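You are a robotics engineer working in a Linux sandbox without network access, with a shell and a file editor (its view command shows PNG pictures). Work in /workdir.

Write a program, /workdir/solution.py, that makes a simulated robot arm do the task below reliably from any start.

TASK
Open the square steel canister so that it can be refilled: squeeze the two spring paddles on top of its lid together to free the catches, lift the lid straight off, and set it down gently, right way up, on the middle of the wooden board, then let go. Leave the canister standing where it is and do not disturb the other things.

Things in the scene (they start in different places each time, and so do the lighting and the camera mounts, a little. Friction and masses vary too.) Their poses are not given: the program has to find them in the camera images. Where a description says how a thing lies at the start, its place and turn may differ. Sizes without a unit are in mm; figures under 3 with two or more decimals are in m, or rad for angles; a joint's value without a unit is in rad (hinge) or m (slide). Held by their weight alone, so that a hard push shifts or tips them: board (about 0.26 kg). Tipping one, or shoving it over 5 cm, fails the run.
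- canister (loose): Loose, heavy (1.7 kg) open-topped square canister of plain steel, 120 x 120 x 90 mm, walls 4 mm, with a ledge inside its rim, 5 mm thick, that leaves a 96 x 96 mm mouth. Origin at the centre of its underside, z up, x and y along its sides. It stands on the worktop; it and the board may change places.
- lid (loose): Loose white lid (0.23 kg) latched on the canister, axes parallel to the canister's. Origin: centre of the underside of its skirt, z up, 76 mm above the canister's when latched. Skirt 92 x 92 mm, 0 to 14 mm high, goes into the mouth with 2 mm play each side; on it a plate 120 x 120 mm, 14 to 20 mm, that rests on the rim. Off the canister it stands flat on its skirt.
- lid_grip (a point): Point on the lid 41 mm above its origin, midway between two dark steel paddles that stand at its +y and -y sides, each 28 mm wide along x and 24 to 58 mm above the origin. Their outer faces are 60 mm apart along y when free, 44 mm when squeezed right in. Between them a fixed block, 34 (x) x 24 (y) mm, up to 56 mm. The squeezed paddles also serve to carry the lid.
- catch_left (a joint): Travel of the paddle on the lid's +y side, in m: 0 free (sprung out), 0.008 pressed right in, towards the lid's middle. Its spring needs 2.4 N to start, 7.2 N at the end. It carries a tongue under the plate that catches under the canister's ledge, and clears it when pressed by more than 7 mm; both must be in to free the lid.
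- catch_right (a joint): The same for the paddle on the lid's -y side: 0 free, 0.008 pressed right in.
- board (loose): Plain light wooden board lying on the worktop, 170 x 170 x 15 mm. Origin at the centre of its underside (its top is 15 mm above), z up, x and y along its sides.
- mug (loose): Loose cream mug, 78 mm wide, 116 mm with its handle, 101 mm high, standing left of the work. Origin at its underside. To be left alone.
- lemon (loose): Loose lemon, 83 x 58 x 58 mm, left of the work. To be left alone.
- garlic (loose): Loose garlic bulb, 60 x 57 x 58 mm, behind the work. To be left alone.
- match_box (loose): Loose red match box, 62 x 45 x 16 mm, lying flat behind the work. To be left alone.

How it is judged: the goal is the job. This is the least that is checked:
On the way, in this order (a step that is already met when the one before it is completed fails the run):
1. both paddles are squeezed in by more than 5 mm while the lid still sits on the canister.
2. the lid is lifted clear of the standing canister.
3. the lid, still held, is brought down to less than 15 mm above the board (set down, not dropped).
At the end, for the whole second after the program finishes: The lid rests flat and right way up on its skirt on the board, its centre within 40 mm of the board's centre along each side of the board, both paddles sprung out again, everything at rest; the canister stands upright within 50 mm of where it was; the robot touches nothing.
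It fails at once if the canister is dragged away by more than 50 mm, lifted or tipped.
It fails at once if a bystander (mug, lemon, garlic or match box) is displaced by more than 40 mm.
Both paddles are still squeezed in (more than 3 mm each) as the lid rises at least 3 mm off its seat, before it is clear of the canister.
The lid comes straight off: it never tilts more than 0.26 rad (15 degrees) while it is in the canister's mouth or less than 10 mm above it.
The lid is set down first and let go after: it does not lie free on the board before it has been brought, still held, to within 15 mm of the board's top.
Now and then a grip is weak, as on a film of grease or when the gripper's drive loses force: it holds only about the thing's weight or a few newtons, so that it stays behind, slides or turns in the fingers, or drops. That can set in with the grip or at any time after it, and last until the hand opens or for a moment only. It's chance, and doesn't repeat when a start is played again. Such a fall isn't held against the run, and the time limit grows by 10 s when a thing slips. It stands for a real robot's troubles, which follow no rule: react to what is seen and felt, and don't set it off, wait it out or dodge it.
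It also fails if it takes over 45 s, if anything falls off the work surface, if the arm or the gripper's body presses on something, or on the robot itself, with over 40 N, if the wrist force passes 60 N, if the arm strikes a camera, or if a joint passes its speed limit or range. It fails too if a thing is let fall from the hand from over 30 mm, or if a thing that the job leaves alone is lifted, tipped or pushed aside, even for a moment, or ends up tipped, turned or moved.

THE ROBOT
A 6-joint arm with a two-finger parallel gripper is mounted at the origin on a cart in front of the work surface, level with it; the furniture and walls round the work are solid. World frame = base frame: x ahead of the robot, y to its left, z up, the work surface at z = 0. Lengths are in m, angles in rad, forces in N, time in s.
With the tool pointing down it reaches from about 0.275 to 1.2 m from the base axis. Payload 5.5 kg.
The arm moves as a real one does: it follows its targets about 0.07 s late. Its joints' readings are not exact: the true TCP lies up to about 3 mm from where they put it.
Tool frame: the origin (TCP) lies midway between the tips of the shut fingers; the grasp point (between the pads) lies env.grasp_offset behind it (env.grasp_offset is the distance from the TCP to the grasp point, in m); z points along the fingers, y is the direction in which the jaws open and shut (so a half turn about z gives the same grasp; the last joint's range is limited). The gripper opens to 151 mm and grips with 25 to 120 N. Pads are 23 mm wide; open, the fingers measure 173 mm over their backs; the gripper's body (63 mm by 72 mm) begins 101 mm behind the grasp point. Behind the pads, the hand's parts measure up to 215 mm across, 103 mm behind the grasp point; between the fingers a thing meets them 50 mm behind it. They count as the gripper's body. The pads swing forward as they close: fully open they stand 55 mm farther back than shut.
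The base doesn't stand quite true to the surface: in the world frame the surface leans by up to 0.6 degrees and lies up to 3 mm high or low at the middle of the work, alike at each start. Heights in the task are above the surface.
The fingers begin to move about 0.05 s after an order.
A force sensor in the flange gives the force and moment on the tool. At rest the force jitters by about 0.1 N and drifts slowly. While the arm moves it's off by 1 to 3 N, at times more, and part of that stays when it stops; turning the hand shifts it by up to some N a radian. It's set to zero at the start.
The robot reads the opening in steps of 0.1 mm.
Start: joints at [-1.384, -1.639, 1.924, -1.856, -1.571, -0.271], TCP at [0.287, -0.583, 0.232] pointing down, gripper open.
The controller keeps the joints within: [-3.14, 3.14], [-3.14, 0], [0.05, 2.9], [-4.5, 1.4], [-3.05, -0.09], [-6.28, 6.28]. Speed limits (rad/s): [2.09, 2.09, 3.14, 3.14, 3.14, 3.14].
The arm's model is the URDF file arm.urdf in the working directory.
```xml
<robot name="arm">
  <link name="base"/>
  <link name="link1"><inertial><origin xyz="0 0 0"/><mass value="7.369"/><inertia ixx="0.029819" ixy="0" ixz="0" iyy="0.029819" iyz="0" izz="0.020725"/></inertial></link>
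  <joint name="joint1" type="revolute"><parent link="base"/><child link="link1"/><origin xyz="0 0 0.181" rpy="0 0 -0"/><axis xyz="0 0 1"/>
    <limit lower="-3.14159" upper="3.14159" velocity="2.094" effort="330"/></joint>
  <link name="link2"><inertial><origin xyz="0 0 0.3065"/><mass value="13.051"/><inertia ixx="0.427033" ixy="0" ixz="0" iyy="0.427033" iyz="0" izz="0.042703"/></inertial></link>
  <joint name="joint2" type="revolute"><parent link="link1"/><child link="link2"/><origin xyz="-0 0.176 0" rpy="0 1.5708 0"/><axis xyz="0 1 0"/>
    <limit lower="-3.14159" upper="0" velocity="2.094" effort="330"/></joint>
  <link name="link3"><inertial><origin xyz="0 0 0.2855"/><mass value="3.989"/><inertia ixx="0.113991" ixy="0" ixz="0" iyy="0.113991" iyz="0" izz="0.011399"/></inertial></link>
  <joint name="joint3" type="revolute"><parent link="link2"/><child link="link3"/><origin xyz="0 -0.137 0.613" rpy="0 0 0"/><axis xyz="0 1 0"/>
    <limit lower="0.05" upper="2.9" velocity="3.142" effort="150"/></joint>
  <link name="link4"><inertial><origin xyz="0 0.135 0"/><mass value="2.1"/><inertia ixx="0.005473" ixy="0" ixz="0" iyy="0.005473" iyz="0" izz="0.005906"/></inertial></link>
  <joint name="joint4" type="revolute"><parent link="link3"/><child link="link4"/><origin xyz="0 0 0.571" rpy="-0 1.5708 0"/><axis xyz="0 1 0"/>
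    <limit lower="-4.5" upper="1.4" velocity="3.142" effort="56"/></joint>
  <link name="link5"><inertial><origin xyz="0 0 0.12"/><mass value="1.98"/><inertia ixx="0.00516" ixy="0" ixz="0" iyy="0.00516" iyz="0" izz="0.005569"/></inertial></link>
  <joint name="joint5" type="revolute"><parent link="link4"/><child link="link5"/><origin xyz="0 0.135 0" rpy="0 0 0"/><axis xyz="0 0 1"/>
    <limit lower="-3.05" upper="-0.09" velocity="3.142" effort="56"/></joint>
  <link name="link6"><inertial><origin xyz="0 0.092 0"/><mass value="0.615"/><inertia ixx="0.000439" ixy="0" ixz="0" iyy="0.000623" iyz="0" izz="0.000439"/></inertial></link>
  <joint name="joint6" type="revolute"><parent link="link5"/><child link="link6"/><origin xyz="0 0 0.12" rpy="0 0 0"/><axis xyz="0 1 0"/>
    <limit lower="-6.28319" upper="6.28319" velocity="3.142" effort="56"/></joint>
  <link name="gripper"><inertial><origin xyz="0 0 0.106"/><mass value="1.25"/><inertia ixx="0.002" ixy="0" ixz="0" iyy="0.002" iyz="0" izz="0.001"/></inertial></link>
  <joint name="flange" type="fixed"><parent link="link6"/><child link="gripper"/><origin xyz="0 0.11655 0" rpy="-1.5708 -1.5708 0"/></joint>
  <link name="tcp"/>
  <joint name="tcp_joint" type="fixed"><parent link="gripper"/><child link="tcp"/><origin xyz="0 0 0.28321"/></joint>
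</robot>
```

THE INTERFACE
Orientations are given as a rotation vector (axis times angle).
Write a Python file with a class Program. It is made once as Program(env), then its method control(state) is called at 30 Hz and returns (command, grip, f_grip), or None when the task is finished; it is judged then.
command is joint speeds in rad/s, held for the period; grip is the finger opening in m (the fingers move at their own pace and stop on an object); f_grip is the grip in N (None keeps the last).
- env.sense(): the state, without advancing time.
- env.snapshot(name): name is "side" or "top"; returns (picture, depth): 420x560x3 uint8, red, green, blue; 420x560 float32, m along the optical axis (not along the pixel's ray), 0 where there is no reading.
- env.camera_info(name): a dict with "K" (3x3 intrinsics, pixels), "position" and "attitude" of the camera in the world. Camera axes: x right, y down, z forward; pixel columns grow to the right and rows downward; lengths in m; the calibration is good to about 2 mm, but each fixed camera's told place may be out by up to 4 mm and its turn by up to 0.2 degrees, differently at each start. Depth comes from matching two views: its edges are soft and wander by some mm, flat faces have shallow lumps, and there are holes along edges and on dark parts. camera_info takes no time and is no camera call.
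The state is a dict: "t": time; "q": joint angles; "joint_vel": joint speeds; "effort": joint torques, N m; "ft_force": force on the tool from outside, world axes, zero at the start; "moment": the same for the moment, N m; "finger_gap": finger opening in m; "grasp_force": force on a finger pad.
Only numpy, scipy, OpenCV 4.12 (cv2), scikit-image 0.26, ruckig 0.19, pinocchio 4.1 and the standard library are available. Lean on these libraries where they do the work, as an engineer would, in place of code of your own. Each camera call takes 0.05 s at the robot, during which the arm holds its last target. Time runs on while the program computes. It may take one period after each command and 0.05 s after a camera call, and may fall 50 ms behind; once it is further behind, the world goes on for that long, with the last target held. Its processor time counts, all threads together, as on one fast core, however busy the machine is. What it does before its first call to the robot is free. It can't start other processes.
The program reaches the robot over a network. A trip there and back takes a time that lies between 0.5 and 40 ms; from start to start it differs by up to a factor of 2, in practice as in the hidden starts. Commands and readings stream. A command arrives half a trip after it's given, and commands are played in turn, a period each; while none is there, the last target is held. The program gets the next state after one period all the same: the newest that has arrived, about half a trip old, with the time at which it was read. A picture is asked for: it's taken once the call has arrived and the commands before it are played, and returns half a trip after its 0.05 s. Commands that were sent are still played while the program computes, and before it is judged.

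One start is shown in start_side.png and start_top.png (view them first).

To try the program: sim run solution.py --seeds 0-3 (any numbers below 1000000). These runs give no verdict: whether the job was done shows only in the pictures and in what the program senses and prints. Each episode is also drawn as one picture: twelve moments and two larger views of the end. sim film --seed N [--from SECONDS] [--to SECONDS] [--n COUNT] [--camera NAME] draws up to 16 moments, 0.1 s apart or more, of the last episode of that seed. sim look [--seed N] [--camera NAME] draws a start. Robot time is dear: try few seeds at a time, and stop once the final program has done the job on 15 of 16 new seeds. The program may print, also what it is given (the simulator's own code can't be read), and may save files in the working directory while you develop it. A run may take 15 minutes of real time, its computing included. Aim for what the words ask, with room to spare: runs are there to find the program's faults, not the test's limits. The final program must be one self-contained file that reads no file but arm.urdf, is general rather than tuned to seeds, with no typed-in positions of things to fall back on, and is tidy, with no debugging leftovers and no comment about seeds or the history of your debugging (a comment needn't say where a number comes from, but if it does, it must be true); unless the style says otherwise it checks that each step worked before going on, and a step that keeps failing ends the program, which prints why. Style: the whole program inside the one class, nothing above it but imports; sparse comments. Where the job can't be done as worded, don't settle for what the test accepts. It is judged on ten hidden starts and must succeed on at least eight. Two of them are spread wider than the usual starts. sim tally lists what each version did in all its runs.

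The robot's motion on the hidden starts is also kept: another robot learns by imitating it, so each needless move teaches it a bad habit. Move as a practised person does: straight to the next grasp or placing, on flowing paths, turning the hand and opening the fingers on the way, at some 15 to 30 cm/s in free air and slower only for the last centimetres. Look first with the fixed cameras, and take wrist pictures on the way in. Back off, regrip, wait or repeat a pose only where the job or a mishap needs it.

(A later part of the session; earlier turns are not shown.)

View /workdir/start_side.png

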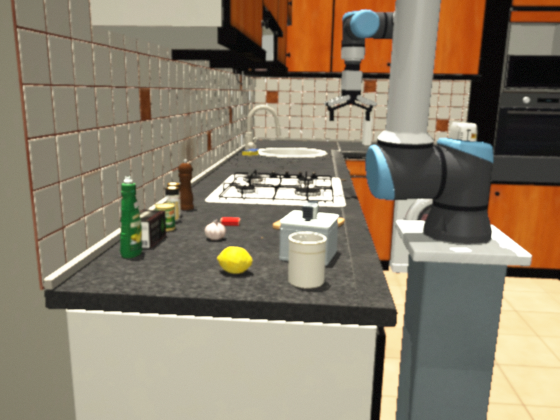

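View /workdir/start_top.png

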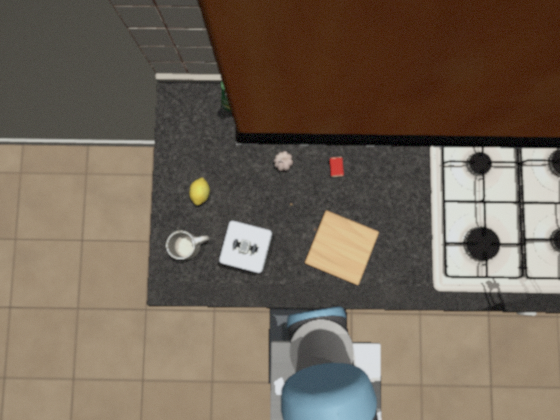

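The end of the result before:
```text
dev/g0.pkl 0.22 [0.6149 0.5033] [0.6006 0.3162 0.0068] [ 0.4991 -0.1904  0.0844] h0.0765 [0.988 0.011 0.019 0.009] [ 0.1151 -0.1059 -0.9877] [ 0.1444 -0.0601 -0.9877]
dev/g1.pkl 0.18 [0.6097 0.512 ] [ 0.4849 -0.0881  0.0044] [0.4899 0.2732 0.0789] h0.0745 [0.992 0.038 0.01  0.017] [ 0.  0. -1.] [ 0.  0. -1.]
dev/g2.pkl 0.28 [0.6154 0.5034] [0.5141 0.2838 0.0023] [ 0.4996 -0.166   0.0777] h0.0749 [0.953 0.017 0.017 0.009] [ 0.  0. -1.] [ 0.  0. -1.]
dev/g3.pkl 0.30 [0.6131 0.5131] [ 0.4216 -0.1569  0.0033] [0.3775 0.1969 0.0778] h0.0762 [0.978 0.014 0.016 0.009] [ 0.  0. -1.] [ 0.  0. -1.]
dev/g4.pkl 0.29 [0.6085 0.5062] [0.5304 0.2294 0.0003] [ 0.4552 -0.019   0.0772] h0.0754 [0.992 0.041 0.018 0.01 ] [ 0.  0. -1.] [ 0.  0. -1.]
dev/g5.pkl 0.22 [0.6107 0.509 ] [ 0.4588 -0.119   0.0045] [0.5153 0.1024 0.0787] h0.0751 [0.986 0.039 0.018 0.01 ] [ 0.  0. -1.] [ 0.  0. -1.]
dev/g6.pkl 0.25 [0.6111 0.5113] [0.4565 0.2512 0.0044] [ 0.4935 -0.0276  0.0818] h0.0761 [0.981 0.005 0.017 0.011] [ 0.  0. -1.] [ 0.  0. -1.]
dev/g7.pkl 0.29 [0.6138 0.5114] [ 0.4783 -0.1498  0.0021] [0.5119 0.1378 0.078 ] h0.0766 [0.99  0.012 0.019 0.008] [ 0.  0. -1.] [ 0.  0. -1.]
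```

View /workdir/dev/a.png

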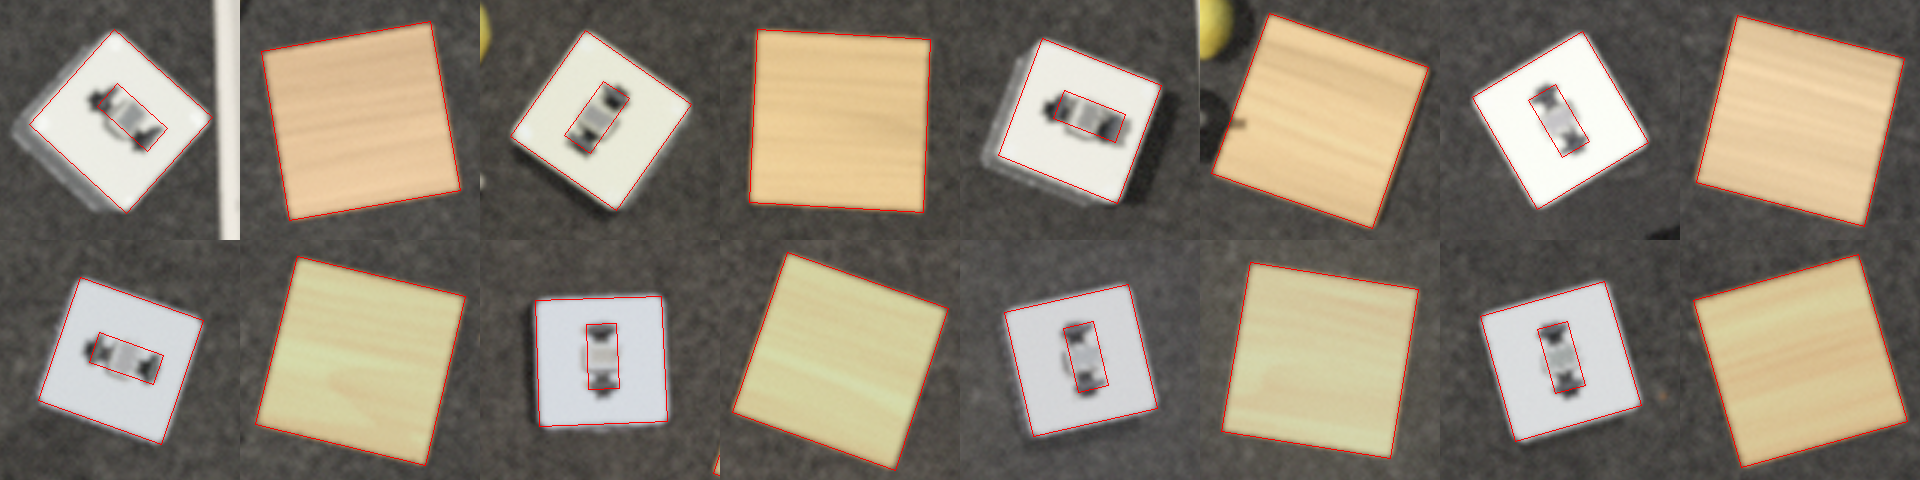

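```bash
cd /workdir; cat > dev/tail.py <<'E'


import pickle, os
Base = Program
class Program(Base):
    def __init__(s, env):
        s.log=[]; s.shots={}; s.looks=[]
        class W:
            grasp_offset=env.grasp_offset
            def sense(_): return env.sense()
            def camera_info(_,n): s.shots[n+'_info']=env.camera_info(n); return env.camera_info(n)
            def snapshot(_,n):
                r=env.snapshot(n); s.shots.setdefault(n,[]).append(r); return r
        Base.__init__(s,W()); s.shots['st']=s.state
    def find_lid(s,v):
        l=Base.find_lid(s,v); print('lid',None if l is None else (l.pos.round(4),l.normal.round(3),l.rot[:,1].round(2))); return l
    def find_board(s,v):
        l=Base.find_board(s,v); print('board',None if l is None else l.pos.round(4)); return l
    def control(s,state):
        r=Base.control(s,state)
        g=s.steps; names=[]
        while g is not None and getattr(g,'gi_frame',None): names.append(g.gi_code.co_name); g=g.gi_yieldfrom
        s.log.append(dict(state,ref=s.pos.copy(),rot=s.rot.copy(),act=s.hand_pose(np.array(state['q']))[0],grip=s.grip,ph='/'.join(names[1:])))
        if r is None:
            k=0
            while os.path.exists(f'/workdir/dev/r{k:03d}.pkl'): k+=1
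            pickle.dump(dict(s.shots,log=s.log),open(f'/workdir/dev/r{k:03d}.pkl','wb')); print('log',k)
        return r
E
cat > dev/run.sh <<'E'
cd /workdir; cat solution.py dev/tail.py $2 > dev/logged.py; sim run dev/logged.py --seeds $1
E
cat > dev/show.py <<'E'
import sys,pickle,numpy as np
np.set_printoptions(precision=1,suppress=True,linewidth=200,floatmode='fixed')
L=pickle.load(open(f'dev/r{int(sys.argv[1]):03d}.pkl','rb'))['log'];a,b,n=float(sys.argv[2]),float(sys.argv[3]),int(sys.argv[4])
for r in L[::n]:
    if a<=r['t']<=b: print('%.2f'%r['t'],r['ph'][:14].ljust(14),r['ref']*1e3,(r['act']-r['ref'])*1e3,'g %.1f %.1f F %.1f'%(r['grip']*1e3,r['finger_gap']*1e3,r['grasp_force']),np.array(r['ft_force'])@r['rot']*[1,1,-1],np.array(r['moment'])@r['rot']*10)
E
sh dev/run.sh 1-1; python3 dev/show.py 0 0 4 6; python3 dev/show.py 0 4 20 2
```

```text
seed 1: ran (31.14 s, 0.12 s of it while the program computed)
  peaks (forces smoothed over 0.04 s; joint_speed as a share of its limit): {'wrist_N': 22.46, 'joint_speed': 0.37}
  printed:
    board [ 0.4849 -0.0881  0.0044]
    lid (array([0.4899, 0.2732, 0.0789]), array([0., 0., 1.]), array([-0.81,  0.59,  0.  ]))
    6.8 s: the lid slipped
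    lid (array([0.4874, 0.274 , 0.0794]), array([0., 0., 1.]), array([-0.81,  0.59,  0.  ]))
    13.7 s: the lid slipped
    lid (array([0.4864, 0.2742, 0.0793]), array([0., 0., 1.]), array([-0.81,  0.58,  0.  ]))
    20.7 s: the lid slipped
    lid (array([0.4852, 0.2744, 0.0797]), array([0., 0., 1.]), array([-0.81,  0.58,  0.  ]))
    27.6 s: the lid slipped
    lid (array([0.4842, 0.2746, 0.0792]), array([0., 0., 1.]), array([-0.81,  0.59,  0.  ]))
    Stopped after 4 attempts: the lid slipped
    log 0
seed 1 drawn, picture: /workdir/pics/film_9_1.png
1 run
0.00 reach          [ 287.3 -583.1  253.1] [-0.0 -0.0  0.0] g 86.0 150.8 F 0.0 [ 0.0  0.0 -0.0] [-0.0 -0.1 -0.0]
0.31 reach          [ 289.6 -573.4  252.8] [-1.8 -7.3  0.2] g 86.0 134.3 F 0.0 [0.4 0.4 0.3] [-1.3  1.6 -0.1]
0.51 reach          [ 298.0 -537.6  251.6] [ -4.9 -20.5   0.6] g 86.0 100.0 F 0.0 [0.4 0.8 1.0] [-1.4  1.9  0.0]
0.71 reach          [ 310.7 -484.1  249.8] [ -6.2 -26.4   0.9] g 86.0 86.0 F 0.0 [ 0.1  0.4 -1.4] [-0.2  0.2  0.1]
0.91 reach          [ 323.6 -429.7  248.0] [ -6.2 -26.4   0.9] g 86.0 86.0 F 0.0 [-0.9 -0.1 -0.5] [-0.1 -0.1  0.0]
1.11 reach          [ 336.5 -375.2  246.2] [ -6.2 -26.4   0.9] g 86.0 86.0 F 0.0 [-0.4  1.1 -0.6] [-0.1 -0.1  0.0]
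1.31 reach          [ 349.4 -320.7  244.4] [ -6.2 -26.4   0.9] g 86.0 86.0 F 0.0 [-0.4  1.1  1.4] [-0.1  0.1  0.1]
1.51 reach          [ 362.3 -266.3  242.7] [ -6.2 -26.4   0.9] g 86.0 86.0 F 0.0 [0.3 1.2 0.2] [-0.1  0.1  0.1]
1.71 reach          [ 375.2 -211.8  240.9] [ -6.2 -26.4   0.9] g 86.0 86.0 F 0.0 [ 1.2  2.1 -0.6] [-0.1  0.1  0.2]
1.91 reach          [ 388.0 -157.3  239.1] [ -6.2 -26.4   0.9] g 86.0 86.0 F 0.0 [0.6 1.1 1.1] [-0.2  0.1  0.3]
2.11 reach          [ 400.9 -102.9  237.3] [ -6.1 -26.4   0.9] g 86.0 86.0 F 0.0 [ 0.9  2.4 -0.1] [-0.1  0.2  0.3]
2.31 reach          [413.8 -48.4 235.5] [ -6.1 -26.4   0.9] g 86.0 86.0 F 0.0 [1.3 1.5 0.7] [-0.2  0.2  0.4]
2.51 reach          [426.7   6.1 233.7] [ -6.2 -26.4   0.9] g 86.0 86.0 F 0.0 [1.0 3.4 0.4] [-0.1  0.1  0.4]
2.71 reach          [439.6  60.5 231.9] [ -6.2 -26.4   0.9] g 86.0 86.0 F 0.0 [3.0 2.1 0.5] [-0.1  0.2  0.4]
2.91 reach          [452.5 115.0 230.1] [ -6.2 -26.4   0.9] g 86.0 86.0 F 0.0 [ 3.0  3.0 -0.2] [-0.1  0.2  0.4]
3.11 reach          [465.4 169.3 226.3] [ -6.1 -26.3   2.5] g 86.0 86.0 F 0.0 [ 3.1  2.1 -0.3] [-0.1  0.1  0.3]
3.31 reach          [478.0 222.7 215.4] [ -5.9 -25.6   6.6] g 86.0 86.0 F 0.0 [2.4 4.1 0.1] [-0.2  0.0  0.4]
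3.51 reach          [488.4 266.7 187.1] [ -4.0 -18.5  17.0] g 86.0 86.0 F 0.0 [2.0 4.8 1.6] [-1.1 -1.8  0.4]
3.71 reach          [489.9 273.2 154.1] [-0.2 -0.2 13.3] g 86.0 86.0 F 0.0 [ 1.3  3.7 -1.4] [-0.9 -1.6  0.4]
3.91 reach          [489.9 273.2 138.9] [-0.2  0.0  6.6] g 86.0 86.0 F 0.0 [3.0 3.9 0.3] [-0.2  0.3  0.4]
4.04 reach          [489.9 273.2 129.7] [-0.0  0.0  6.6] g 86.0 86.0 F 0.0 [2.2 3.9 0.1] [-0.1  0.1  0.5]
4.11 reach          [489.9 273.2 126.3] [-0.0 -0.0  5.4] g 86.0 86.0 F 0.0 [ 1.8  3.0 -0.3] [0.0 0.0 0.4]
4.17 reach          [489.9 273.2 125.0] [-0.1 -0.0  2.7] g 86.0 86.0 F 0.0 [ 2.5  3.2 -0.3] [-0.1  0.1  0.4]
4.24 reach          [489.9 273.2 124.9] [-0.2 -0.1  0.5] g 86.0 86.0 F 0.0 [ 2.6  3.3 -0.7] [-0.1  0.1  0.4]
4.31 reach/pause    [489.9 273.2 124.9] [-0.2 -0.0 -0.2] g 86.0 86.0 F 0.0 [ 2.7  3.3 -0.0] [-0.1  0.3  0.3]
4.38 squeeze        [489.9 273.2 124.9] [-0.1 -0.0 -0.1] g 84.7 86.0 F 0.0 [2.5 3.5 0.2] [-0.1  0.1  0.4]
4.44 squeeze        [489.9 273.2 124.9] [-0.0 -0.0 -0.0] g 82.0 85.1 F 0.0 [2.8 3.5 0.1] [-0.1  0.1  0.4]
4.51 squeeze        [489.9 273.2 124.9] [ 0.0 -0.0 -0.0] g 79.3 82.5 F 0.0 [ 2.8  3.5 -0.1] [0.0 0.1 0.4]
4.58 squeeze        [489.9 273.2 124.9] [-0.0  0.0 -0.0] g 76.7 79.8 F 0.0 [ 2.6  3.3 -0.1] [-0.0  0.1  0.4]
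4.64 squeeze        [489.9 273.2 124.9] [ 0.0 -0.0 -0.0] g 74.0 77.1 F 0.0 [2.9 3.5 0.1] [-0.1  0.1  0.4]
4.71 squeeze        [489.9 273.2 124.9] [-0.0  0.0  0.0] g 71.3 74.5 F 0.0 [ 3.0  3.4 -0.0] [0.0 0.1 0.5]
4.78 squeeze        [489.9 273.2 124.9] [-0.0  0.0  0.0] g 68.7 71.8 F 0.0 [2.7 3.7 0.2] [-0.1  0.1  0.5]
4.84 squeeze        [489.9 273.2 124.9] [ 0.0 -0.0  0.0] g 66.0 69.1 F 0.0 [ 2.9  3.4 -0.2] [-0.0  0.1  0.4]
4.91 squeeze        [490.1 273.1 124.9] [-0.2  0.1  0.0] g 63.3 66.4 F 0.7 [2.9 1.2 0.9] [ 8.0 -0.0  0.5]
4.97 squeeze        [490.3 272.9 124.9] [-0.2  0.2  0.1] g 60.7 63.8 F 0.5 [3.3 1.0 0.9] [7.1 0.6 0.4]
5.04 squeeze        [490.5 272.8 124.9] [-0.1  0.2  0.1] g 58.0 61.2 F 1.3 [3.2 1.2 2.3] [10.0  1.3  0.7]
5.11 squeeze        [490.7 272.6 124.9] [0.1 0.2 0.3] g 55.3 58.5 F 2.8 [3.6 3.2 5.0] [0.9 3.5 0.8]
5.17 squeeze        [490.8 272.6 124.9] [0.3 0.1 0.4] g 52.7 55.9 F 3.6 [3.6 3.4 6.4] [0.4 3.7 0.8]
5.24 squeeze        [490.7 272.6 124.9] [0.5 0.0 0.5] g 50.0 53.3 F 4.4 [3.6 3.9 7.7] [-0.7  4.0  1.0]
5.31 squeeze        [490.7 272.6 124.9] [0.6 0.0 0.6] g 47.3 50.7 F 5.2 [3.6 3.9 9.1] [-1.2  4.7  1.0]
5.38 squeeze        [490.7 272.7 124.9] [0.7 0.0 0.7] g 44.7 48.0 F 6.0 [ 4.0  3.8 10.2] [-1.5  5.3  1.0]
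5.44 squeeze        [490.6 272.7 124.9] [0.8 0.1 0.8] g 42.0 45.3 F 6.7 [ 4.1  3.7 12.1] [-1.7  6.0  1.1]
5.51 squeeze        [490.2 273.0 124.9] [ 1.3 -0.2  1.0] g 39.3 43.0 F 18.3 [ 7.7  9.0 26.1] [-21.2  19.7   1.2]
5.58 squeeze        [489.8 273.3 124.9] [ 1.9 -0.2  1.5] g 36.7 41.5 F 33.0 [ 5.8  2.6 19.8] [ 0.1 13.3  0.6]
5.64 squeeze        [490.4 272.9 124.9] [1.1 0.4 1.6] g 34.0 41.4 F 33.6 [ 3.4  0.4 15.7] [10.8  3.7  0.3]
5.71 squeeze        [490.4 272.9 124.9] [1.3 0.3 1.5] g 31.3 41.4 F 34.3 [ 4.9  4.7 19.7] [-6.7  8.7  0.5]
5.78 squeeze        [489.9 273.2 124.9] [ 1.8 -0.1  1.5] g 30.0 41.4 F 34.7 [ 5.6  6.4 21.8] [-12.5  11.8   0.6]
5.84 squeeze        [490.1 273.1 124.9] [1.5 0.2 1.5] g 30.0 41.4 F 33.8 [ 4.3  0.8 17.2] [7.6 6.5 0.4]
5.91 squeeze        [490.5 272.8 124.9] [1.1 0.4 1.5] g 30.0 41.4 F 33.8 [ 4.0  2.0 17.2] [4.7 5.6 0.5]
5.97 squeeze        [490.1 273.1 124.9] [1.6 0.1 1.5] g 30.0 41.4 F 34.7 [ 5.6  6.7 21.7] [-13.6  11.2   0.5]
6.04 squeeze        [489.9 273.2 124.9] [1.7 0.0 1.5] g 30.0 41.4 F 34.3 [ 5.1  3.6 19.5] [-2.4  9.3  0.5]
6.11 squeeze        [490.3 272.9 124.9] [1.2 0.4 1.6] g 30.0 41.4 F 33.6 [ 4.0  0.7 16.3] [10.3  5.0  0.4]
6.17 squeeze        [490.3 272.9 124.9] [1.3 0.3 1.5] g 30.0 41.4 F 34.2 [ 5.0  4.4 19.5] [-4.7  8.6  0.5]
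6.24 squeeze        [490.0 273.2 124.9] [ 1.7 -0.0  1.5] g 30.0 41.4 F 34.5 [ 5.6  5.6 21.1] [-9.9 11.1  0.5]
6.31 squeeze        [490.1 273.1 124.9] [1.5 0.2 1.5] g 30.0 41.4 F 33.9 [ 4.5  2.1 17.9] [4.5 7.0 0.5]
6.38 carry          [490.2 273.0 124.9] [1.4 0.3 1.5] g 30.0 41.4 F 33.9 [ 4.2  2.5 17.5] [4.2 5.9 0.5]
6.44 carry          [490.2 273.0 125.7] [1.4 0.2 0.7] g 30.0 41.4 F 34.1 [ 4.6  3.8 18.5] [-2.0  7.8  0.4]
6.51 carry          [490.2 273.0 128.0] [ 1.3  0.2 -1.3] g 30.0 41.2 F 34.7 [1.4 1.5 7.1] [ 5.5 -4.8  0.5]
6.58 let_go         [490.2 273.0 129.3] [ 0.6 -0.1 -1.9] g 86.0 40.9 F 36.2 [ 2.3  0.8 -4.1] [13.2 -0.8  0.3]
6.64 let_go         [490.2 273.0 129.3] [ 0.1 -0.1 -0.4] g 86.0 47.3 F 4.3 [ 3.2 -1.5 -1.3] [17.7  1.9  0.4]
6.71 let_go         [490.2 273.0 129.3] [-0.0 -0.0 -0.1] g 86.0 57.9 F 2.9 [ 5.7  2.1 -3.2] [4.4 6.9 0.4]
6.78 let_go         [490.2 273.0 129.3] [-0.0 -0.0 -0.0] g 86.0 68.5 F 0.0 [2.4 3.3 0.3] [-0.0  0.1  0.5]
6.84 look_again/tra [490.2 273.0 129.5] [-0.0 -0.0 -0.2] g 86.0 79.2 F 0.0 [2.6 3.5 0.2] [-0.1  0.1  0.5]
6.91 look_again/tra [490.2 273.0 131.3] [-0.0 -0.0 -1.9] g 86.0 85.8 F 0.0 [ 2.5  3.4 -0.2] [ 0.0 -0.0  0.4]
6.97 look_again/tra [490.2 273.0 135.8] [-0.1 -0.0 -5.5] g 86.0 86.0 F 0.0 [ 2.3  3.5 -0.7] [0.0 0.0 0.4]
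7.04 look_again/tra [490.2 273.0 143.4] [ -0.3  -0.1 -10.0] g 86.0 86.0 F 0.0 [ 2.2  3.0 -1.9] [ 0.0 -0.0  0.4]
7.11 look_again/tra [490.2 273.0 154.1] [ -0.4  -0.1 -14.6] g 86.0 86.0 F 0.0 [ 2.1  4.2 -1.3] [-0.0  0.0  0.5]
7.17 look_again/tra [490.2 273.0 168.0] [ -0.4  -0.1 -19.2] g 86.0 86.0 F 0.0 [ 2.6  4.1 -2.1] [-0.1  0.0  0.5]
7.24 look_again/tra [490.2 273.0 184.7] [ -0.3  -0.1 -23.5] g 86.0 86.0 F 0.0 [ 3.1  3.2 -2.5] [-0.0 -0.0  0.4]
7.31 look_again/tra [490.2 273.0 203.0] [ -0.3  -0.1 -26.4] g 86.0 86.0 F 0.0 [ 3.5  3.5 -0.9] [-0.0  0.1  0.4]
7.38 look_again/tra [490.4 272.0 221.6] [ -0.4   1.0 -27.2] g 86.0 86.0 F 0.0 [ 3.3  3.5 -0.5] [ 0.0 -0.0  0.4]
7.44 look_again/tra [492.4 262.4 237.1] [ -2.2  10.1 -24.1] g 86.0 86.0 F 0.0 [0.5 6.0 0.5] [-3.5 -3.2  0.5]
7.51 look_again/tra [495.8 246.5 246.1] [ -4.1  20.5 -15.6] g 86.0 86.0 F 0.0 [1.0 5.7 2.7] [-4.8 -4.2  0.3]
7.58 look_again/tra [499.5 228.8 250.6] [-4.7 25.2 -7.8] g 86.0 86.0 F 0.0 [1.7 4.9 2.5] [-2.1 -1.8  0.5]
7.64 look_again/tra [503.4 210.6 252.6] [-5.0 26.5 -3.2] g 86.0 86.0 F 0.0 [2.8 4.1 1.9] [-0.6 -0.3  0.4]
7.71 look_again/tra [507.2 192.4 253.1] [-5.2 26.7 -0.8] g 86.0 86.0 F 0.0 [2.3 3.3 1.0] [-0.3  0.2  0.5]
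7.78 look_again/tra [511.1 174.1 253.1] [-5.3 26.6  0.2] g 86.0 86.0 F 0.0 [2.9 3.3 1.2] [-0.2  0.1  0.5]
7.84 look_again/tra [514.9 155.9 253.1] [-5.4 26.6  0.2] g 86.0 86.0 F 0.0 [1.8 4.9 0.5] [-0.1  0.1  0.5]
7.91 look_again/tra [518.8 137.6 253.1] [-5.5 26.5  0.1] g 86.0 86.0 F 0.0 [3.0 3.8 0.5] [-0.1  0.2  0.5]
7.97 look_again/tra [522.7 119.3 253.1] [-5.5 26.5  0.1] g 86.0 86.0 F 0.0 [1.7 3.5 0.7] [-0.1  0.1  0.4]
8.04 look_again/tra [526.5 101.1 253.1] [-5.5 26.5  0.0] g 86.0 86.0 F 0.0 [ 2.9  4.5 -0.4] [-0.2  0.3  0.4]
8.11 look_again/tra [530.4  82.8 253.1] [-5.5 26.5  0.0] g 86.0 86.0 F 0.0 [2.1 3.7 0.3] [-0.2  0.1  0.3]
8.18 look_again/tra [534.2  64.5 253.1] [-5.5 26.5  0.0] g 86.0 86.0 F 0.0 [2.6 3.4 0.3] [-0.2  0.2  0.4]
8.24 look_again/tra [538.1  46.3 253.1] [-5.5 26.5  0.0] g 86.0 86.0 F 0.0 [ 2.4  4.4 -0.6] [-0.1  0.2  0.5]
8.31 look_again/tra [541.9  28.0 253.1] [-5.5 26.5  0.0] g 86.0 86.0 F 0.0 [2.3 4.6 0.2] [-0.1  0.1  0.4]
8.38 look_again/tra [545.8   9.8 253.1] [-5.5 26.5 -0.0] g 86.0 86.0 F 0.0 [2.4 3.5 1.5] [-0.1  0.2  0.4]
8.44 look_again/tra [549.4  -7.3 253.1] [-5.3 25.4  0.0] g 86.0 86.0 F 0.0 [ 2.6  3.7 -0.4] [0.2 0.4 0.4]
8.51 look_again/tra [552.5 -22.1 253.1] [-4.7 22.5  0.0] g 86.0 86.0 F 0.0 [ 2.9  2.8 -0.3] [0.9 1.1 0.4]
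8.57 look_again/tra [555.0 -33.8 253.1] [-3.8 18.3  0.0] g 86.0 86.0 F 0.0 [ 2.9  2.2 -0.8] [1.5 1.6 0.4]
8.64 look_again/tra [556.8 -42.5 253.1] [-2.9 13.8 -0.0] g 86.0 86.0 F 0.0 [ 3.7  2.9 -0.1] [1.7 1.8 0.4]
8.71 look_again/tra [558.0 -48.1 253.1] [-2.0  9.4  0.0] g 86.0 86.0 F 0.0 [ 3.6  2.4 -0.2] [1.5 1.9 0.4]
8.78 look_again/tra [558.6 -50.8 253.1] [-1.1  5.0 -0.0] g 86.0 86.0 F 0.0 [ 3.0  2.5 -0.3] [1.6 1.7 0.5]
8.84 look_again/tra [558.7 -51.5 253.1] [-0.3  1.6 -0.0] g 86.0 86.0 F 0.0 [3.5 2.4 0.5] [1.3 1.7 0.4]
8.91 reach          [558.7 -51.4 253.1] [-0.0  0.1 -0.0] g 86.0 86.0 F 0.0 [ 3.2  3.4 -0.0] [0.6 0.9 0.4]
9.03 reach          [558.6 -50.7 253.0] [ 0.2 -0.9  0.0] g 86.0 86.0 F 0.0 [2.7 3.5 0.0] [0.1 0.3 0.4]
9.09 reach          [557.9 -47.7 252.8] [ 0.7 -3.3  0.3] g 86.0 86.0 F 0.0 [3.2 3.0 0.0] [0.7 1.0 0.5]
9.16 reach          [556.6 -41.8 252.3] [ 1.6 -7.3  0.6] g 86.0 86.0 F 0.0 [3.8 2.2 0.7] [1.4 1.7 0.3]
9.22 reach          [554.7 -32.9 251.5] [  2.6 -11.8   1.0] g 86.0 86.0 F 0.0 [3.1 1.7 0.4] [1.6 1.9 0.4]
9.29 reach          [552.0 -20.9 250.5] [  3.6 -16.2   1.4] g 86.0 86.0 F 0.0 [2.6 2.6 0.2] [1.7 1.8 0.5]
9.36 reach          [548.8  -6.0 249.2] [  4.6 -20.6   1.7] g 86.0 86.0 F 0.0 [4.7 1.7 0.2] [1.6 1.9 0.3]
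9.43 reach          [545.0  11.3 247.7] [  5.4 -24.2   2.1] g 86.0 86.0 F 0.0 [ 3.7  2.4 -0.1] [1.6 1.6 0.3]
9.49 reach          [541.0  29.4 246.2] [  5.8 -26.1   2.2] g 86.0 86.0 F 0.0 [ 3.0  3.1 -0.9] [0.8 1.0 0.4]
9.56 reach          [537.0  47.6 244.7] [  5.9 -26.5   2.3] g 86.0 86.0 F 0.0 [2.2 2.8 0.5] [0.2 0.4 0.3]
9.62 reach          [533.0  65.7 243.1] [  5.9 -26.4   2.3] g 86.0 86.0 F 0.0 [3.6 2.6 0.9] [-0.1  0.3  0.3]
9.69 reach          [529.1  83.9 241.6] [  5.9 -26.4   2.3] g 86.0 86.0 F 0.0 [2.0 2.4 0.6] [-0.1  0.3  0.4]
9.76 reach          [525.1 102.1 240.0] [  5.9 -26.4   2.3] g 86.0 86.0 F 0.0 [3.0 2.7 0.5] [-0.0  0.3  0.4]
9.82 reach          [521.1 120.2 238.5] [  5.9 -26.4   2.3] g 86.0 86.0 F 0.0 [2.2 2.4 0.6] [-0.1  0.1  0.3]
9.89 reach          [517.1 138.4 236.6] [  5.8 -26.3   2.5] g 86.0 86.0 F 0.0 [3.1 2.7 0.0] [-0.2  0.2  0.4]
9.96 reach          [513.1 156.5 234.3] [  5.9 -26.3   3.2] g 86.0 86.0 F 0.0 [ 3.3  3.2 -0.5] [-0.0  0.1  0.3]
10.03 reach          [509.2 174.5 231.4] [  5.9 -26.2   4.1] g 86.0 86.0 F 0.0 [2.8 2.6 0.4] [-0.1  0.2  0.4]
10.09 reach          [505.3 192.4 227.7] [  5.8 -26.0   5.0] g 86.0 86.0 F 0.0 [2.2 2.4 0.0] [-0.0  0.1  0.4]
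10.16 reach          [501.4 210.0 223.1] [  5.8 -25.7   6.4] g 86.0 86.0 F 0.0 [3.5 3.1 1.2] [-0.2  0.2  0.2]
10.22 reach          [497.6 227.3 217.1] [  5.7 -25.2   8.3] g 86.0 86.0 F 0.0 [2.9 2.9 0.9] [-0.4 -0.0  0.3]
10.29 reach          [494.0 243.8 209.2] [  5.5 -24.3  10.8] g 86.0 86.0 F 0.0 [2.4 1.4 1.1] [-0.5 -0.1  0.4]
10.36 reach          [490.8 258.5 198.6] [  5.1 -22.1  14.4] g 86.0 86.0 F 0.0 [2.1 2.6 1.4] [-0.8 -0.5  0.3]
10.43 reach          [488.5 268.9 185.6] [  4.1 -16.9  18.2] g 86.0 86.0 F 0.0 [1.9 4.2 2.0] [-2.1 -1.5  0.5]
10.49 reach          [487.5 273.5 172.5] [ 2.3 -9.1 19.4] g 86.0 86.0 F 0.0 [0.9 4.1 0.8] [-3.3 -2.8  0.4]
10.56 reach          [487.4 274.0 161.5] [ 0.6 -2.4 17.1] g 86.0 86.0 F 0.0 [ 1.8  4.5 -1.1] [-3.2 -2.7  0.3]
10.62 reach          [487.4 274.0 153.7] [-0.2 -0.1 12.7] g 86.0 86.0 F 0.0 [ 1.9  2.7 -2.1] [-1.2 -0.8  0.3]
10.69 reach          [487.4 274.0 148.1] [-0.4  0.1  8.8] g 86.0 86.0 F 0.0 [ 3.2  3.2 -1.1] [-0.3  0.1  0.4]
10.76 reach          [487.4 274.0 143.4] [-0.3  0.0  7.0] g 86.0 86.0 F 0.0 [ 2.8  3.7 -0.9] [-0.1  0.2  0.4]
10.82 reach          [487.4 274.0 138.7] [-0.2  0.0  6.6] g 86.0 86.0 F 0.0 [2.0 3.9 0.3] [-0.0  0.3  0.4]
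10.89 reach          [487.4 274.0 134.0] [-0.1  0.0  6.7] g 86.0 86.0 F 0.0 [2.3 3.2 0.2] [-0.0  0.2  0.4]
10.96 reach          [487.4 274.0 129.6] [-0.0  0.0  6.6] g 86.0 86.0 F 0.0 [2.3 3.4 1.0] [-0.0  0.1  0.4]
11.03 reach          [487.4 274.0 126.4] [-0.0 -0.0  5.1] g 86.0 86.0 F 0.0 [2.6 3.4 0.1] [0.1 0.1 0.4]
11.09 reach          [487.4 274.0 125.4] [-0.1 -0.0  2.3] g 86.0 86.0 F 0.0 [ 3.0  3.4 -0.5] [-0.0  0.1  0.4]
11.16 reach          [487.4 274.0 125.4] [-0.2 -0.1  0.3] g 86.0 86.0 F 0.0 [ 2.7  3.1 -0.9] [-0.0  0.1  0.3]
11.22 reach/pause    [487.4 274.0 125.4] [-0.2 -0.0 -0.2] g 86.0 86.0 F 0.0 [2.9 3.1 0.1] [-0.1  0.2  0.4]
11.29 squeeze        [487.4 274.0 125.4] [-0.1 -0.0 -0.1] g 84.7 86.0 F 0.0 [2.8 2.8 0.3] [-0.1  0.1  0.4]
11.36 squeeze        [487.3 274.1 125.4] [ 0.0 -0.0 -0.0] g 82.0 85.1 F 0.0 [2.7 3.0 0.3] [-0.1  0.1  0.3]
11.43 squeeze        [487.3 274.1 125.4] [ 0.0 -0.0 -0.0] g 79.3 82.5 F 0.0 [2.5 2.9 0.0] [-0.0  0.2  0.3]
11.49 squeeze        [487.3 274.1 125.4] [ 0.0 -0.0 -0.0] g 76.7 79.8 F 0.0 [2.8 2.9 0.0] [0.1 0.1 0.3]
11.56 squeeze        [487.3 274.1 125.4] [ 0.0 -0.0  0.0] g 74.0 77.1 F 0.0 [2.8 2.9 0.1] [-0.1  0.2  0.3]
11.62 squeeze        [487.2 274.1 125.4] [ 0.0 -0.0  0.0] g 71.3 74.5 F 0.0 [ 2.8  3.0 -0.0] [-0.0  0.1  0.4]
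11.69 squeeze        [487.2 274.1 125.4] [ 0.0 -0.0  0.0] g 68.7 71.8 F 0.0 [2.9 3.0 0.0] [-0.0  0.1  0.4]
11.76 squeeze        [487.2 274.2 125.4] [ 0.0 -0.0  0.0] g 66.0 69.1 F 0.0 [2.7 2.9 0.1] [-0.0  0.2  0.4]
11.82 squeeze        [487.4 274.0 125.4] [-0.2  0.1  0.0] g 63.3 66.4 F 1.2 [3.2 0.5 1.5] [10.1  1.2  0.3]
11.89 squeeze        [487.8 273.7 125.4] [-0.2  0.2  0.2] g 60.7 63.9 F 1.5 [ 3.3 -0.1  2.7] [11.8  2.5  0.4]
11.96 squeeze        [488.3 273.3 125.4] [-0.2  0.4  0.4] g 58.0 61.2 F 1.7 [ 3.3 -0.6  3.3] [13.6  1.9  0.4]
12.03 squeeze        [489.0 272.9 125.4] [-0.3  0.5  0.5] g 55.3 58.5 F 1.9 [ 3.2 -1.2  3.3] [15.1  1.5  0.3]
12.09 squeeze        [489.2 272.7 125.4] [0.1 0.3 0.5] g 52.7 55.9 F 3.6 [3.5 1.6 6.5] [3.9 3.0 0.2]
12.16 squeeze        [489.4 272.6 125.4] [0.4 0.2 0.6] g 50.0 53.3 F 4.4 [3.5 2.3 8.0] [1.7 3.5 0.1]
12.22 squeeze        [489.4 272.6 125.4] [0.6 0.1 0.7] g 47.3 50.7 F 5.2 [3.9 2.9 9.7] [0.3 4.2 0.2]
12.29 squeeze        [489.3 272.6 125.4] [0.8 0.0 0.8] g 44.7 48.0 F 6.0 [ 4.0  3.0 11.1] [-0.2  5.2  0.2]
12.36 squeeze        [489.3 272.7 125.4] [0.9 0.0 0.9] g 42.0 45.3 F 6.7 [ 4.2  3.2 12.3] [-0.6  6.3  0.1]
12.43 squeeze        [489.0 272.9 125.4] [ 1.3 -0.1  1.1] g 39.3 43.0 F 17.8 [ 8.9  5.9 25.2] [-13.1  22.6   0.3]
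12.49 squeeze        [488.6 273.2 125.4] [ 2.0 -0.2  1.6] g 36.7 41.6 F 32.8 [ 6.5  3.4 22.0] [-2.7 15.5  0.3]
12.56 squeeze        [489.1 272.8 125.4] [1.3 0.3 1.6] g 34.0 41.4 F 33.4 [ 3.9 -0.1 17.1] [11.8  5.2  0.3]
12.62 squeeze        [489.1 272.8 125.4] [1.4 0.2 1.6] g 31.3 41.4 F 34.1 [ 5.0  4.0 21.1] [-4.0 10.3  0.4]
12.69 squeeze        [488.6 273.1 125.4] [ 1.9 -0.1  1.6] g 30.0 41.4 F 34.4 [ 5.7  5.5 23.1] [-9.2 12.9  0.4]
12.76 squeeze        [488.8 273.0 125.4] [1.6 0.1 1.6] g 30.0 41.4 F 33.6 [ 4.6  0.9 18.5] [9.7 8.0 0.4]
12.82 squeeze        [489.1 272.8 125.4] [1.3 0.4 1.6] g 30.0 41.4 F 33.5 [ 4.2  1.2 18.3] [8.4 6.9 0.4]
12.89 squeeze        [488.9 272.9 125.4] [1.6 0.1 1.6] g 30.0 41.4 F 34.2 [ 5.5  4.7 21.8] [-7.3 11.6  0.3]
12.96 squeeze        [488.7 273.1 125.4] [1.8 0.0 1.6] g 30.0 41.4 F 34.1 [ 5.4  3.4 21.1] [-1.7 11.3  0.4]
13.03 squeeze        [488.9 272.9 125.4] [1.4 0.2 1.6] g 30.0 41.4 F 33.6 [ 4.6  1.2 18.5] [8.2 7.8 0.4]
13.09 squeeze        [489.0 272.8 125.4] [1.4 0.2 1.6] g 30.0 41.4 F 33.9 [ 4.7  2.8 19.9] [0.7 9.2 0.4]
13.16 squeeze        [488.8 273.0 125.4] [1.7 0.1 1.6] g 30.0 41.4 F 34.1 [ 5.7  4.1 21.4] [-4.5 11.4  0.3]
13.22 squeeze        [488.8 273.0 125.4] [1.6 0.1 1.6] g 30.0 41.4 F 33.9 [ 5.2  2.4 19.8] [2.3 9.8 0.3]
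13.29 carry          [488.9 272.9 125.4] [1.5 0.2 1.6] g 30.0 41.4 F 33.7 [ 4.7  2.0 19.3] [4.2 8.3 0.4]
13.36 carry          [488.9 272.9 126.2] [1.6 0.1 0.8] g 30.0 41.4 F 33.8 [ 4.7  2.4 19.4] [1.9 8.2 0.4]
13.43 carry          [488.9 272.9 128.4] [ 1.4  0.1 -1.2] g 30.0 41.2 F 34.6 [ 0.4 -0.9  7.4] [14.2 -7.9  0.3]
13.49 let_go         [488.9 272.9 129.8] [ 0.6 -0.1 -1.8] g 86.0 40.8 F 36.2 [ 2.6  0.5 -3.9] [12.8 -0.8  0.3]
13.56 let_go         [488.9 272.9 129.8] [ 0.1 -0.1 -0.4] g 86.0 47.2 F 4.3 [ 3.0 -1.7 -1.2] [17.8  1.4  0.2]
13.62 let_go         [488.9 272.9 129.8] [-0.0 -0.0 -0.1] g 86.0 57.8 F 2.9 [ 5.2  1.6 -3.9] [4.2 7.8 0.3]
13.69 let_go         [488.9 272.9 129.8] [-0.0 -0.0 -0.0] g 86.0 68.5 F 0.0 [2.4 3.1 0.0] [0.0 0.1 0.3]
13.76 look_again/tra [488.9 272.9 130.0] [ 0.0 -0.0 -0.2] g 86.0 79.1 F 0.0 [2.6 3.4 0.1] [-0.1  0.1  0.3]
13.82 look_again/tra [488.9 272.9 131.8] [-0.0 -0.0 -1.9] g 86.0 85.8 F 0.0 [ 2.3  3.2 -0.8] [-0.0 -0.1  0.4]
13.89 look_again/tra [488.9 272.9 136.3] [-0.1 -0.0 -5.5] g 86.0 86.0 F 0.0 [ 2.7  3.2 -1.6] [-0.0 -0.1  0.5]
13.96 look_again/tra [488.9 272.9 143.9] [ -0.3  -0.1 -10.0] g 86.0 86.0 F 0.0 [ 2.3  3.9 -1.4] [-0.1  0.0  0.4]
14.03 look_again/tra [488.9 272.9 154.6] [ -0.4  -0.1 -14.6] g 86.0 86.0 F 0.0 [ 2.9  3.1 -2.1] [-0.1 -0.1  0.4]
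14.09 look_again/tra [488.9 272.9 168.5] [ -0.4  -0.1 -19.2] g 86.0 86.0 F 0.0 [ 2.1  3.2 -1.4] [ 0.1 -0.1  0.4]
14.16 look_again/tra [488.9 272.9 185.2] [ -0.3  -0.1 -23.5] g 86.0 86.0 F 0.0 [ 1.9  3.3 -0.5] [ 0.0 -0.0  0.3]
14.22 look_again/tra [488.9 272.9 203.5] [ -0.3  -0.1 -26.4] g 86.0 86.0 F 0.0 [3.0 3.5 0.3] [0.0 0.0 0.4]
14.29 look_again/tra [489.1 271.8 222.1] [ -0.4   1.1 -27.2] g 86.0 86.0 F 0.0 [2.3 3.8 0.1] [0.0 0.1 0.5]
14.36 look_again/tra [491.2 262.0 237.4] [ -2.2  10.4 -23.9] g 86.0 86.0 F 0.0 [1.1 6.0 0.1] [-3.5 -3.4  0.4]
14.43 look_again/tra [494.6 246.0 246.3] [ -4.1  20.7 -15.4] g 86.0 86.0 F 0.0 [-0.3  5.7  1.5] [-4.8 -4.3  0.3]
14.49 look_again/tra [498.4 228.3 250.7] [-4.8 25.3 -7.6] g 86.0 86.0 F 0.0 [0.4 5.4 1.9] [-2.1 -1.8  0.5]
14.56 look_again/tra [502.2 210.1 252.7] [-5.0 26.5 -3.2] g 86.0 86.0 F 0.0 [1.3 4.6 0.9] [-0.7 -0.4  0.5]
14.62 look_again/tra [506.1 191.9 253.1] [-5.2 26.7 -0.7] g 86.0 86.0 F 0.0 [1.6 3.8 1.1] [-0.3  0.1  0.5]
14.69 look_again/tra [510.0 173.6 253.1] [-5.4 26.6  0.2] g 86.0 86.0 F 0.0 [2.5 3.0 0.4] [-0.2  0.1  0.4]
14.76 look_again/tra [513.9 155.4 253.1] [-5.5 26.6  0.2] g 86.0 86.0 F 0.0 [ 1.7  3.4 -0.3] [-0.2  0.3  0.5]
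14.82 look_again/tra [517.7 137.1 253.1] [-5.5 26.5  0.1] g 86.0 86.0 F 0.0 [2.3 3.0 0.2] [-0.2  0.2  0.4]
14.89 look_again/tra [521.6 118.8 253.1] [-5.5 26.5  0.1] g 86.0 86.0 F 0.0 [2.7 2.8 0.4] [-0.1  0.2  0.5]
14.96 look_again/tra [525.5 100.6 253.1] [-5.5 26.5  0.0] g 86.0 86.0 F 0.0 [ 3.5  3.2 -0.4] [-0.1  0.2  0.3]
15.03 look_again/tra [529.4  82.3 253.1] [-5.6 26.5  0.0] g 86.0 86.0 F 0.0 [3.3 2.7 0.0] [-0.1  0.2  0.4]
15.09 look_again/tra [533.2  64.1 253.1] [-5.6 26.5  0.0] g 86.0 86.0 F 0.0 [3.2 3.1 1.0] [-0.1  0.3  0.4]
15.16 look_again/tra [537.1  45.8 253.1] [-5.6 26.5  0.0] g 86.0 86.0 F 0.0 [ 2.5  3.7 -0.3] [-0.1  0.1  0.5]
15.22 look_again/tra [541.0  27.5 253.1] [-5.6 26.5  0.0] g 86.0 86.0 F 0.0 [ 2.5  3.7 -1.1] [-0.1  0.1  0.5]
15.29 look_again/tra [544.8   9.4 253.1] [-5.5 26.4 -0.0] g 86.0 86.0 F 0.0 [ 2.5  4.5 -0.5] [-0.1  0.3  0.5]
15.36 look_again/tra [548.5  -7.7 253.1] [-5.3 25.3  0.0] g 86.0 86.0 F 0.0 [2.8 2.3 0.2] [0.2 0.5 0.4]
15.43 look_again/tra [551.5 -22.2 253.1] [-4.7 22.2  0.0] g 86.0 86.0 F 0.0 [3.7 2.1 1.2] [1.0 1.3 0.4]
15.49 look_again/tra [554.0 -33.8 253.1] [-3.8 18.0  0.0] g 86.0 86.0 F 0.0 [3.6 2.4 0.0] [1.5 1.6 0.4]
15.56 look_again/tra [555.8 -42.3 253.1] [-2.8 13.5 -0.0] g 86.0 86.0 F 0.0 [3.8 2.3 0.0] [1.6 1.7 0.4]
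15.62 look_again/tra [557.0 -47.7 253.1] [-1.9  9.1  0.0] g 86.0 86.0 F 0.0 [ 3.8  3.2 -0.3] [1.5 1.7 0.5]
15.69 look_again/tra [557.5 -50.2 253.1] [-1.0  4.7 -0.0] g 86.0 86.0 F 0.0 [ 3.1  2.7 -0.6] [1.6 1.8 0.4]
15.76 look_again/tra [557.6 -50.8 253.1] [-0.3  1.5 -0.0] g 86.0 86.0 F 0.0 [ 2.6  3.3 -0.5] [1.3 1.5 0.5]
15.82 reach          [557.6 -50.8 253.1] [-0.0  0.0 -0.0] g 86.0 86.0 F 0.0 [ 2.5  3.6 -0.5] [0.6 0.7 0.5]
16.01 reach          [557.4 -50.0 253.0] [ 0.2 -0.8  0.1] g 86.0 86.0 F 0.0 [ 2.8  3.8 -0.2] [0.1 0.3 0.5]
16.07 reach          [556.8 -47.0 252.8] [ 0.7 -3.3  0.3] g 86.0 86.0 F 0.0 [ 3.4  3.3 -0.3] [0.7 0.9 0.5]
16.14 reach          [555.5 -41.1 252.3] [ 1.6 -7.3  0.6] g 86.0 86.0 F 0.0 [ 4.0  2.6 -0.3] [1.4 1.5 0.3]
16.21 reach          [553.5 -32.2 251.5] [  2.6 -11.8   1.0] g 86.0 86.0 F 0.0 [ 4.0  2.4 -0.0] [1.7 1.7 0.4]
16.27 reach          [550.9 -20.2 250.5] [  3.6 -16.2   1.4] g 86.0 86.0 F 0.0 [ 2.8  2.4 -0.1] [1.6 1.7 0.4]
16.34 reach          [547.6  -5.3 249.2] [  4.6 -20.6   1.7] g 86.0 86.0 F 0.0 [4.2 2.0 0.5] [1.6 1.9 0.3]
16.41 reach          [543.9  12.0 247.7] [  5.4 -24.2   2.1] g 86.0 86.0 F 0.0 [ 3.5  1.8 -0.1] [1.4 1.8 0.4]
16.48 reach          [539.9  30.1 246.2] [  5.8 -26.1   2.2] g 86.0 86.0 F 0.0 [ 3.8  3.3 -1.0] [0.8 1.0 0.4]
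16.54 reach          [535.9  48.3 244.6] [  5.9 -26.5   2.3] g 86.0 86.0 F 0.0 [ 3.6  3.3 -0.1] [0.1 0.4 0.4]
16.61 reach          [531.9  66.4 243.1] [  5.9 -26.4   2.3] g 86.0 86.0 F 0.0 [ 3.0  2.6 -0.4] [0.0 0.2 0.4]
16.68 reach          [528.0  84.6 241.5] [  5.9 -26.4   2.3] g 86.0 86.0 F 0.0 [3.4 3.0 0.5] [-0.1  0.3  0.4]
16.74 reach          [524.0 102.8 240.0] [  5.8 -26.4   2.3] g 86.0 86.0 F 0.0 [1.9 3.6 0.3] [-0.0  0.2  0.5]
16.81 reach          [520.0 120.9 238.4] [  5.8 -26.4   2.3] g 86.0 86.0 F 0.0 [ 2.8  3.7 -0.3] [-0.2  0.2  0.4]
16.88 reach          [516.0 139.1 236.6] [  5.8 -26.3   2.6] g 86.0 86.0 F 0.0 [ 3.1  3.3 -0.5] [-0.1  0.1  0.3]
16.94 reach          [512.1 157.2 234.3] [  5.8 -26.3   3.2] g 86.0 86.0 F 0.0 [2.6 2.6 1.4] [-0.1  0.2  0.3]
17.01 reach          [508.1 175.2 231.3] [  5.8 -26.2   4.1] g 86.0 86.0 F 0.0 [2.9 2.5 0.7] [-0.1  0.2  0.3]
17.07 reach          [504.2 193.1 227.6] [  5.8 -26.0   5.1] g 86.0 86.0 F 0.0 [ 3.1  3.0 -0.5] [-0.1  0.1  0.4]
17.14 reach          [500.3 210.7 222.9] [  5.8 -25.7   6.5] g 86.0 86.0 F 0.0 [2.6 3.6 0.2] [-0.2  0.1  0.5]
17.21 reach          [496.6 227.9 216.9] [  5.7 -25.2   8.4] g 86.0 86.0 F 0.0 [ 2.4  4.0 -0.3] [-0.3 -0.0  0.4]
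17.27 reach          [493.0 244.4 208.9] [  5.5 -24.2  10.9] g 86.0 86.0 F 0.0 [3.4 2.9 0.6] [-0.4  0.0  0.3]
17.34 reach          [489.8 259.0 198.3] [  5.1 -22.0  14.5] g 86.0 86.0 F 0.0 [ 3.3  3.0 -1.0] [-0.9 -0.5  0.4]
17.41 reach          [487.5 269.3 185.3] [  4.0 -16.7  18.2] g 86.0 86.0 F 0.0 [2.7 4.2 0.9] [-2.0 -1.5  0.4]
17.48 reach          [486.5 273.7 172.1] [ 2.2 -8.8 19.4] g 86.0 86.0 F 0.0 [0.9 4.3 0.8] [-3.3 -3.0  0.3]
17.54 reach          [486.4 274.2 161.3] [ 0.6 -2.3 17.0] g 86.0 86.0 F 0.0 [0.2 5.5 0.0] [-3.1 -2.6  0.4]
17.61 reach          [486.4 274.2 153.5] [-0.2 -0.0 12.5] g 86.0 86.0 F 0.0 [ 2.6  4.8 -0.8] [-1.2 -0.8  0.4]
17.68 reach          [486.4 274.2 147.9] [-0.4  0.1  8.7] g 86.0 86.0 F 0.0 [ 2.7  3.5 -1.0] [-0.3  0.2  0.5]
17.74 reach          [486.4 274.2 143.2] [-0.3  0.0  6.9] g 86.0 86.0 F 0.0 [ 1.7  4.1 -0.4] [-0.2  0.3  0.4]
17.81 reach          [486.4 274.2 138.6] [-0.2  0.0  6.6] g 86.0 86.0 F 0.0 [2.6 3.4 0.6] [-0.2  0.3  0.5]
17.88 reach          [486.4 274.2 133.9] [-0.1  0.0  6.7] g 86.0 86.0 F 0.0 [2.5 2.8 0.6] [-0.1  0.3  0.4]
17.94 reach          [486.4 274.2 129.4] [-0.0  0.0  6.5] g 86.0 86.0 F 0.0 [2.3 3.2 0.3] [-0.1  0.2  0.5]
18.01 reach          [486.4 274.2 126.4] [-0.0 -0.0  5.0] g 86.0 86.0 F 0.0 [ 2.6  3.6 -0.1] [-0.1  0.1  0.4]
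18.07 reach          [486.4 274.2 125.4] [-0.1 -0.0  2.2] g 86.0 86.0 F 0.0 [2.0 3.4 0.0] [-0.1  0.2  0.4]
18.14 reach          [486.4 274.2 125.3] [-0.2 -0.1  0.2] g 86.0 86.0 F 0.0 [ 2.8  2.7 -0.3] [-0.1  0.3  0.4]
18.21 reach/pause    [486.4 274.2 125.3] [-0.2 -0.0 -0.2] g 86.0 86.0 F 0.0 [2.8 3.0 0.2] [-0.1  0.2  0.2]
18.27 squeeze        [486.4 274.2 125.3] [-0.1 -0.0 -0.1] g 84.7 86.0 F 0.0 [2.8 2.6 0.6] [-0.0  0.2  0.3]
18.34 squeeze        [486.4 274.2 125.3] [-0.0 -0.0 -0.0] g 82.0 85.1 F 0.0 [2.6 2.7 0.6] [0.0 0.1 0.4]
18.41 squeeze        [486.4 274.3 125.3] [ 0.0 -0.0 -0.0] g 79.3 82.5 F 0.0 [3.0 2.7 0.6] [-0.1  0.2  0.2]
18.48 squeeze        [486.4 274.3 125.3] [ 0.0 -0.0 -0.0] g 76.7 79.8 F 0.0 [3.0 2.8 0.7] [-0.1  0.2  0.4]
18.54 squeeze        [486.3 274.3 125.3] [ 0.1 -0.0 -0.0] g 74.0 77.1 F 0.0 [2.8 2.8 0.6] [0.0 0.2 0.3]
18.61 squeeze        [486.3 274.3 125.3] [ 0.1 -0.0 -0.0] g 71.3 74.5 F 0.0 [2.8 2.8 0.3] [-0.0  0.2  0.3]
18.68 squeeze        [486.3 274.4 125.3] [ 0.0 -0.0  0.0] g 68.7 71.8 F 0.0 [3.0 2.8 0.2] [-0.0  0.3  0.3]
18.74 squeeze        [486.2 274.4 125.3] [ 0.0 -0.0  0.0] g 66.0 69.1 F 0.0 [2.8 2.9 0.5] [-0.1  0.2  0.3]
18.81 squeeze        [486.3 274.3 125.3] [-0.1  0.1  0.0] g 63.3 66.4 F 1.0 [2.8 1.2 1.4] [ 7.0 -0.2  0.4]
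18.88 squeeze        [486.7 274.0 125.3] [-0.1  0.2  0.2] g 60.7 63.9 F 1.5 [3.7 0.0 3.1] [11.7  2.1  0.7]
18.94 squeeze        [487.3 273.6 125.3] [-0.2  0.4  0.4] g 58.0 61.2 F 1.7 [ 3.7 -0.7  3.4] [13.8  1.6  0.6]
19.01 squeeze        [487.8 273.2 125.3] [-0.2  0.4  0.5] g 55.3 58.5 F 1.9 [ 3.5 -1.0  3.8] [15.4  1.1  0.7]
19.07 squeeze        [488.2 273.0 125.3] [0.0 0.4 0.5] g 52.7 55.9 F 3.6 [4.0 1.6 6.4] [4.5 2.7 0.8]
19.14 squeeze        [488.3 272.9 125.3] [0.4 0.2 0.6] g 50.0 53.3 F 4.4 [4.0 2.0 8.0] [2.4 3.4 0.9]
19.21 squeeze        [488.2 272.9 125.3] [0.7 0.1 0.7] g 47.3 50.7 F 5.2 [4.1 2.7 9.2] [1.0 3.9 1.1]
19.27 squeeze        [488.2 272.9 125.3] [0.8 0.0 0.8] g 44.7 48.0 F 6.0 [ 4.2  2.6 10.4] [0.5 4.7 1.1]
19.34 squeeze        [488.2 273.0 125.3] [0.9 0.1 0.9] g 42.0 45.3 F 6.7 [ 4.3  2.9 11.6] [-0.0  5.6  1.2]
19.41 squeeze        [488.0 273.1 125.3] [ 1.2 -0.1  1.0] g 39.3 43.0 F 18.0 [ 8.9  5.0 24.5] [-10.8  21.9   1.9]
19.48 squeeze        [487.6 273.4 125.3] [ 1.9 -0.1  1.6] g 36.7 41.6 F 32.9 [ 6.6  3.3 21.0] [-3.7 15.0  0.8]
19.54 squeeze        [488.1 273.0 125.3] [1.3 0.3 1.6] g 34.0 41.4 F 33.3 [ 5.0 -0.3 16.8] [11.3  6.3  0.5]
19.61 squeeze        [488.2 273.0 125.3] [1.3 0.3 1.6] g 31.3 41.4 F 33.9 [ 5.7  3.3 20.1] [-2.5 10.7  0.5]
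19.68 squeeze        [487.7 273.3 125.3] [ 1.8 -0.1  1.6] g 30.0 41.4 F 34.4 [ 6.6  5.6 22.5] [-11.2  14.0   0.8]
19.74 squeeze        [487.8 273.3 125.3] [1.6 0.1 1.6] g 30.0 41.4 F 33.7 [ 5.7  1.1 18.6] [6.1 9.5 0.7]
19.81 squeeze        [488.2 273.0 125.3] [1.2 0.4 1.6] g 30.0 41.4 F 33.4 [ 5.2  0.3 17.5] [8.9 7.3 0.7]
19.88 squeeze        [488.1 273.1 125.3] [1.5 0.1 1.6] g 30.0 41.4 F 34.2 [ 6.0  4.7 21.5] [-9.1 12.4  0.7]
19.94 squeeze        [487.7 273.3 125.3] [ 1.8 -0.1  1.6] g 30.0 41.4 F 34.2 [ 6.3  4.1 21.1] [-5.9 13.0  0.6]
```

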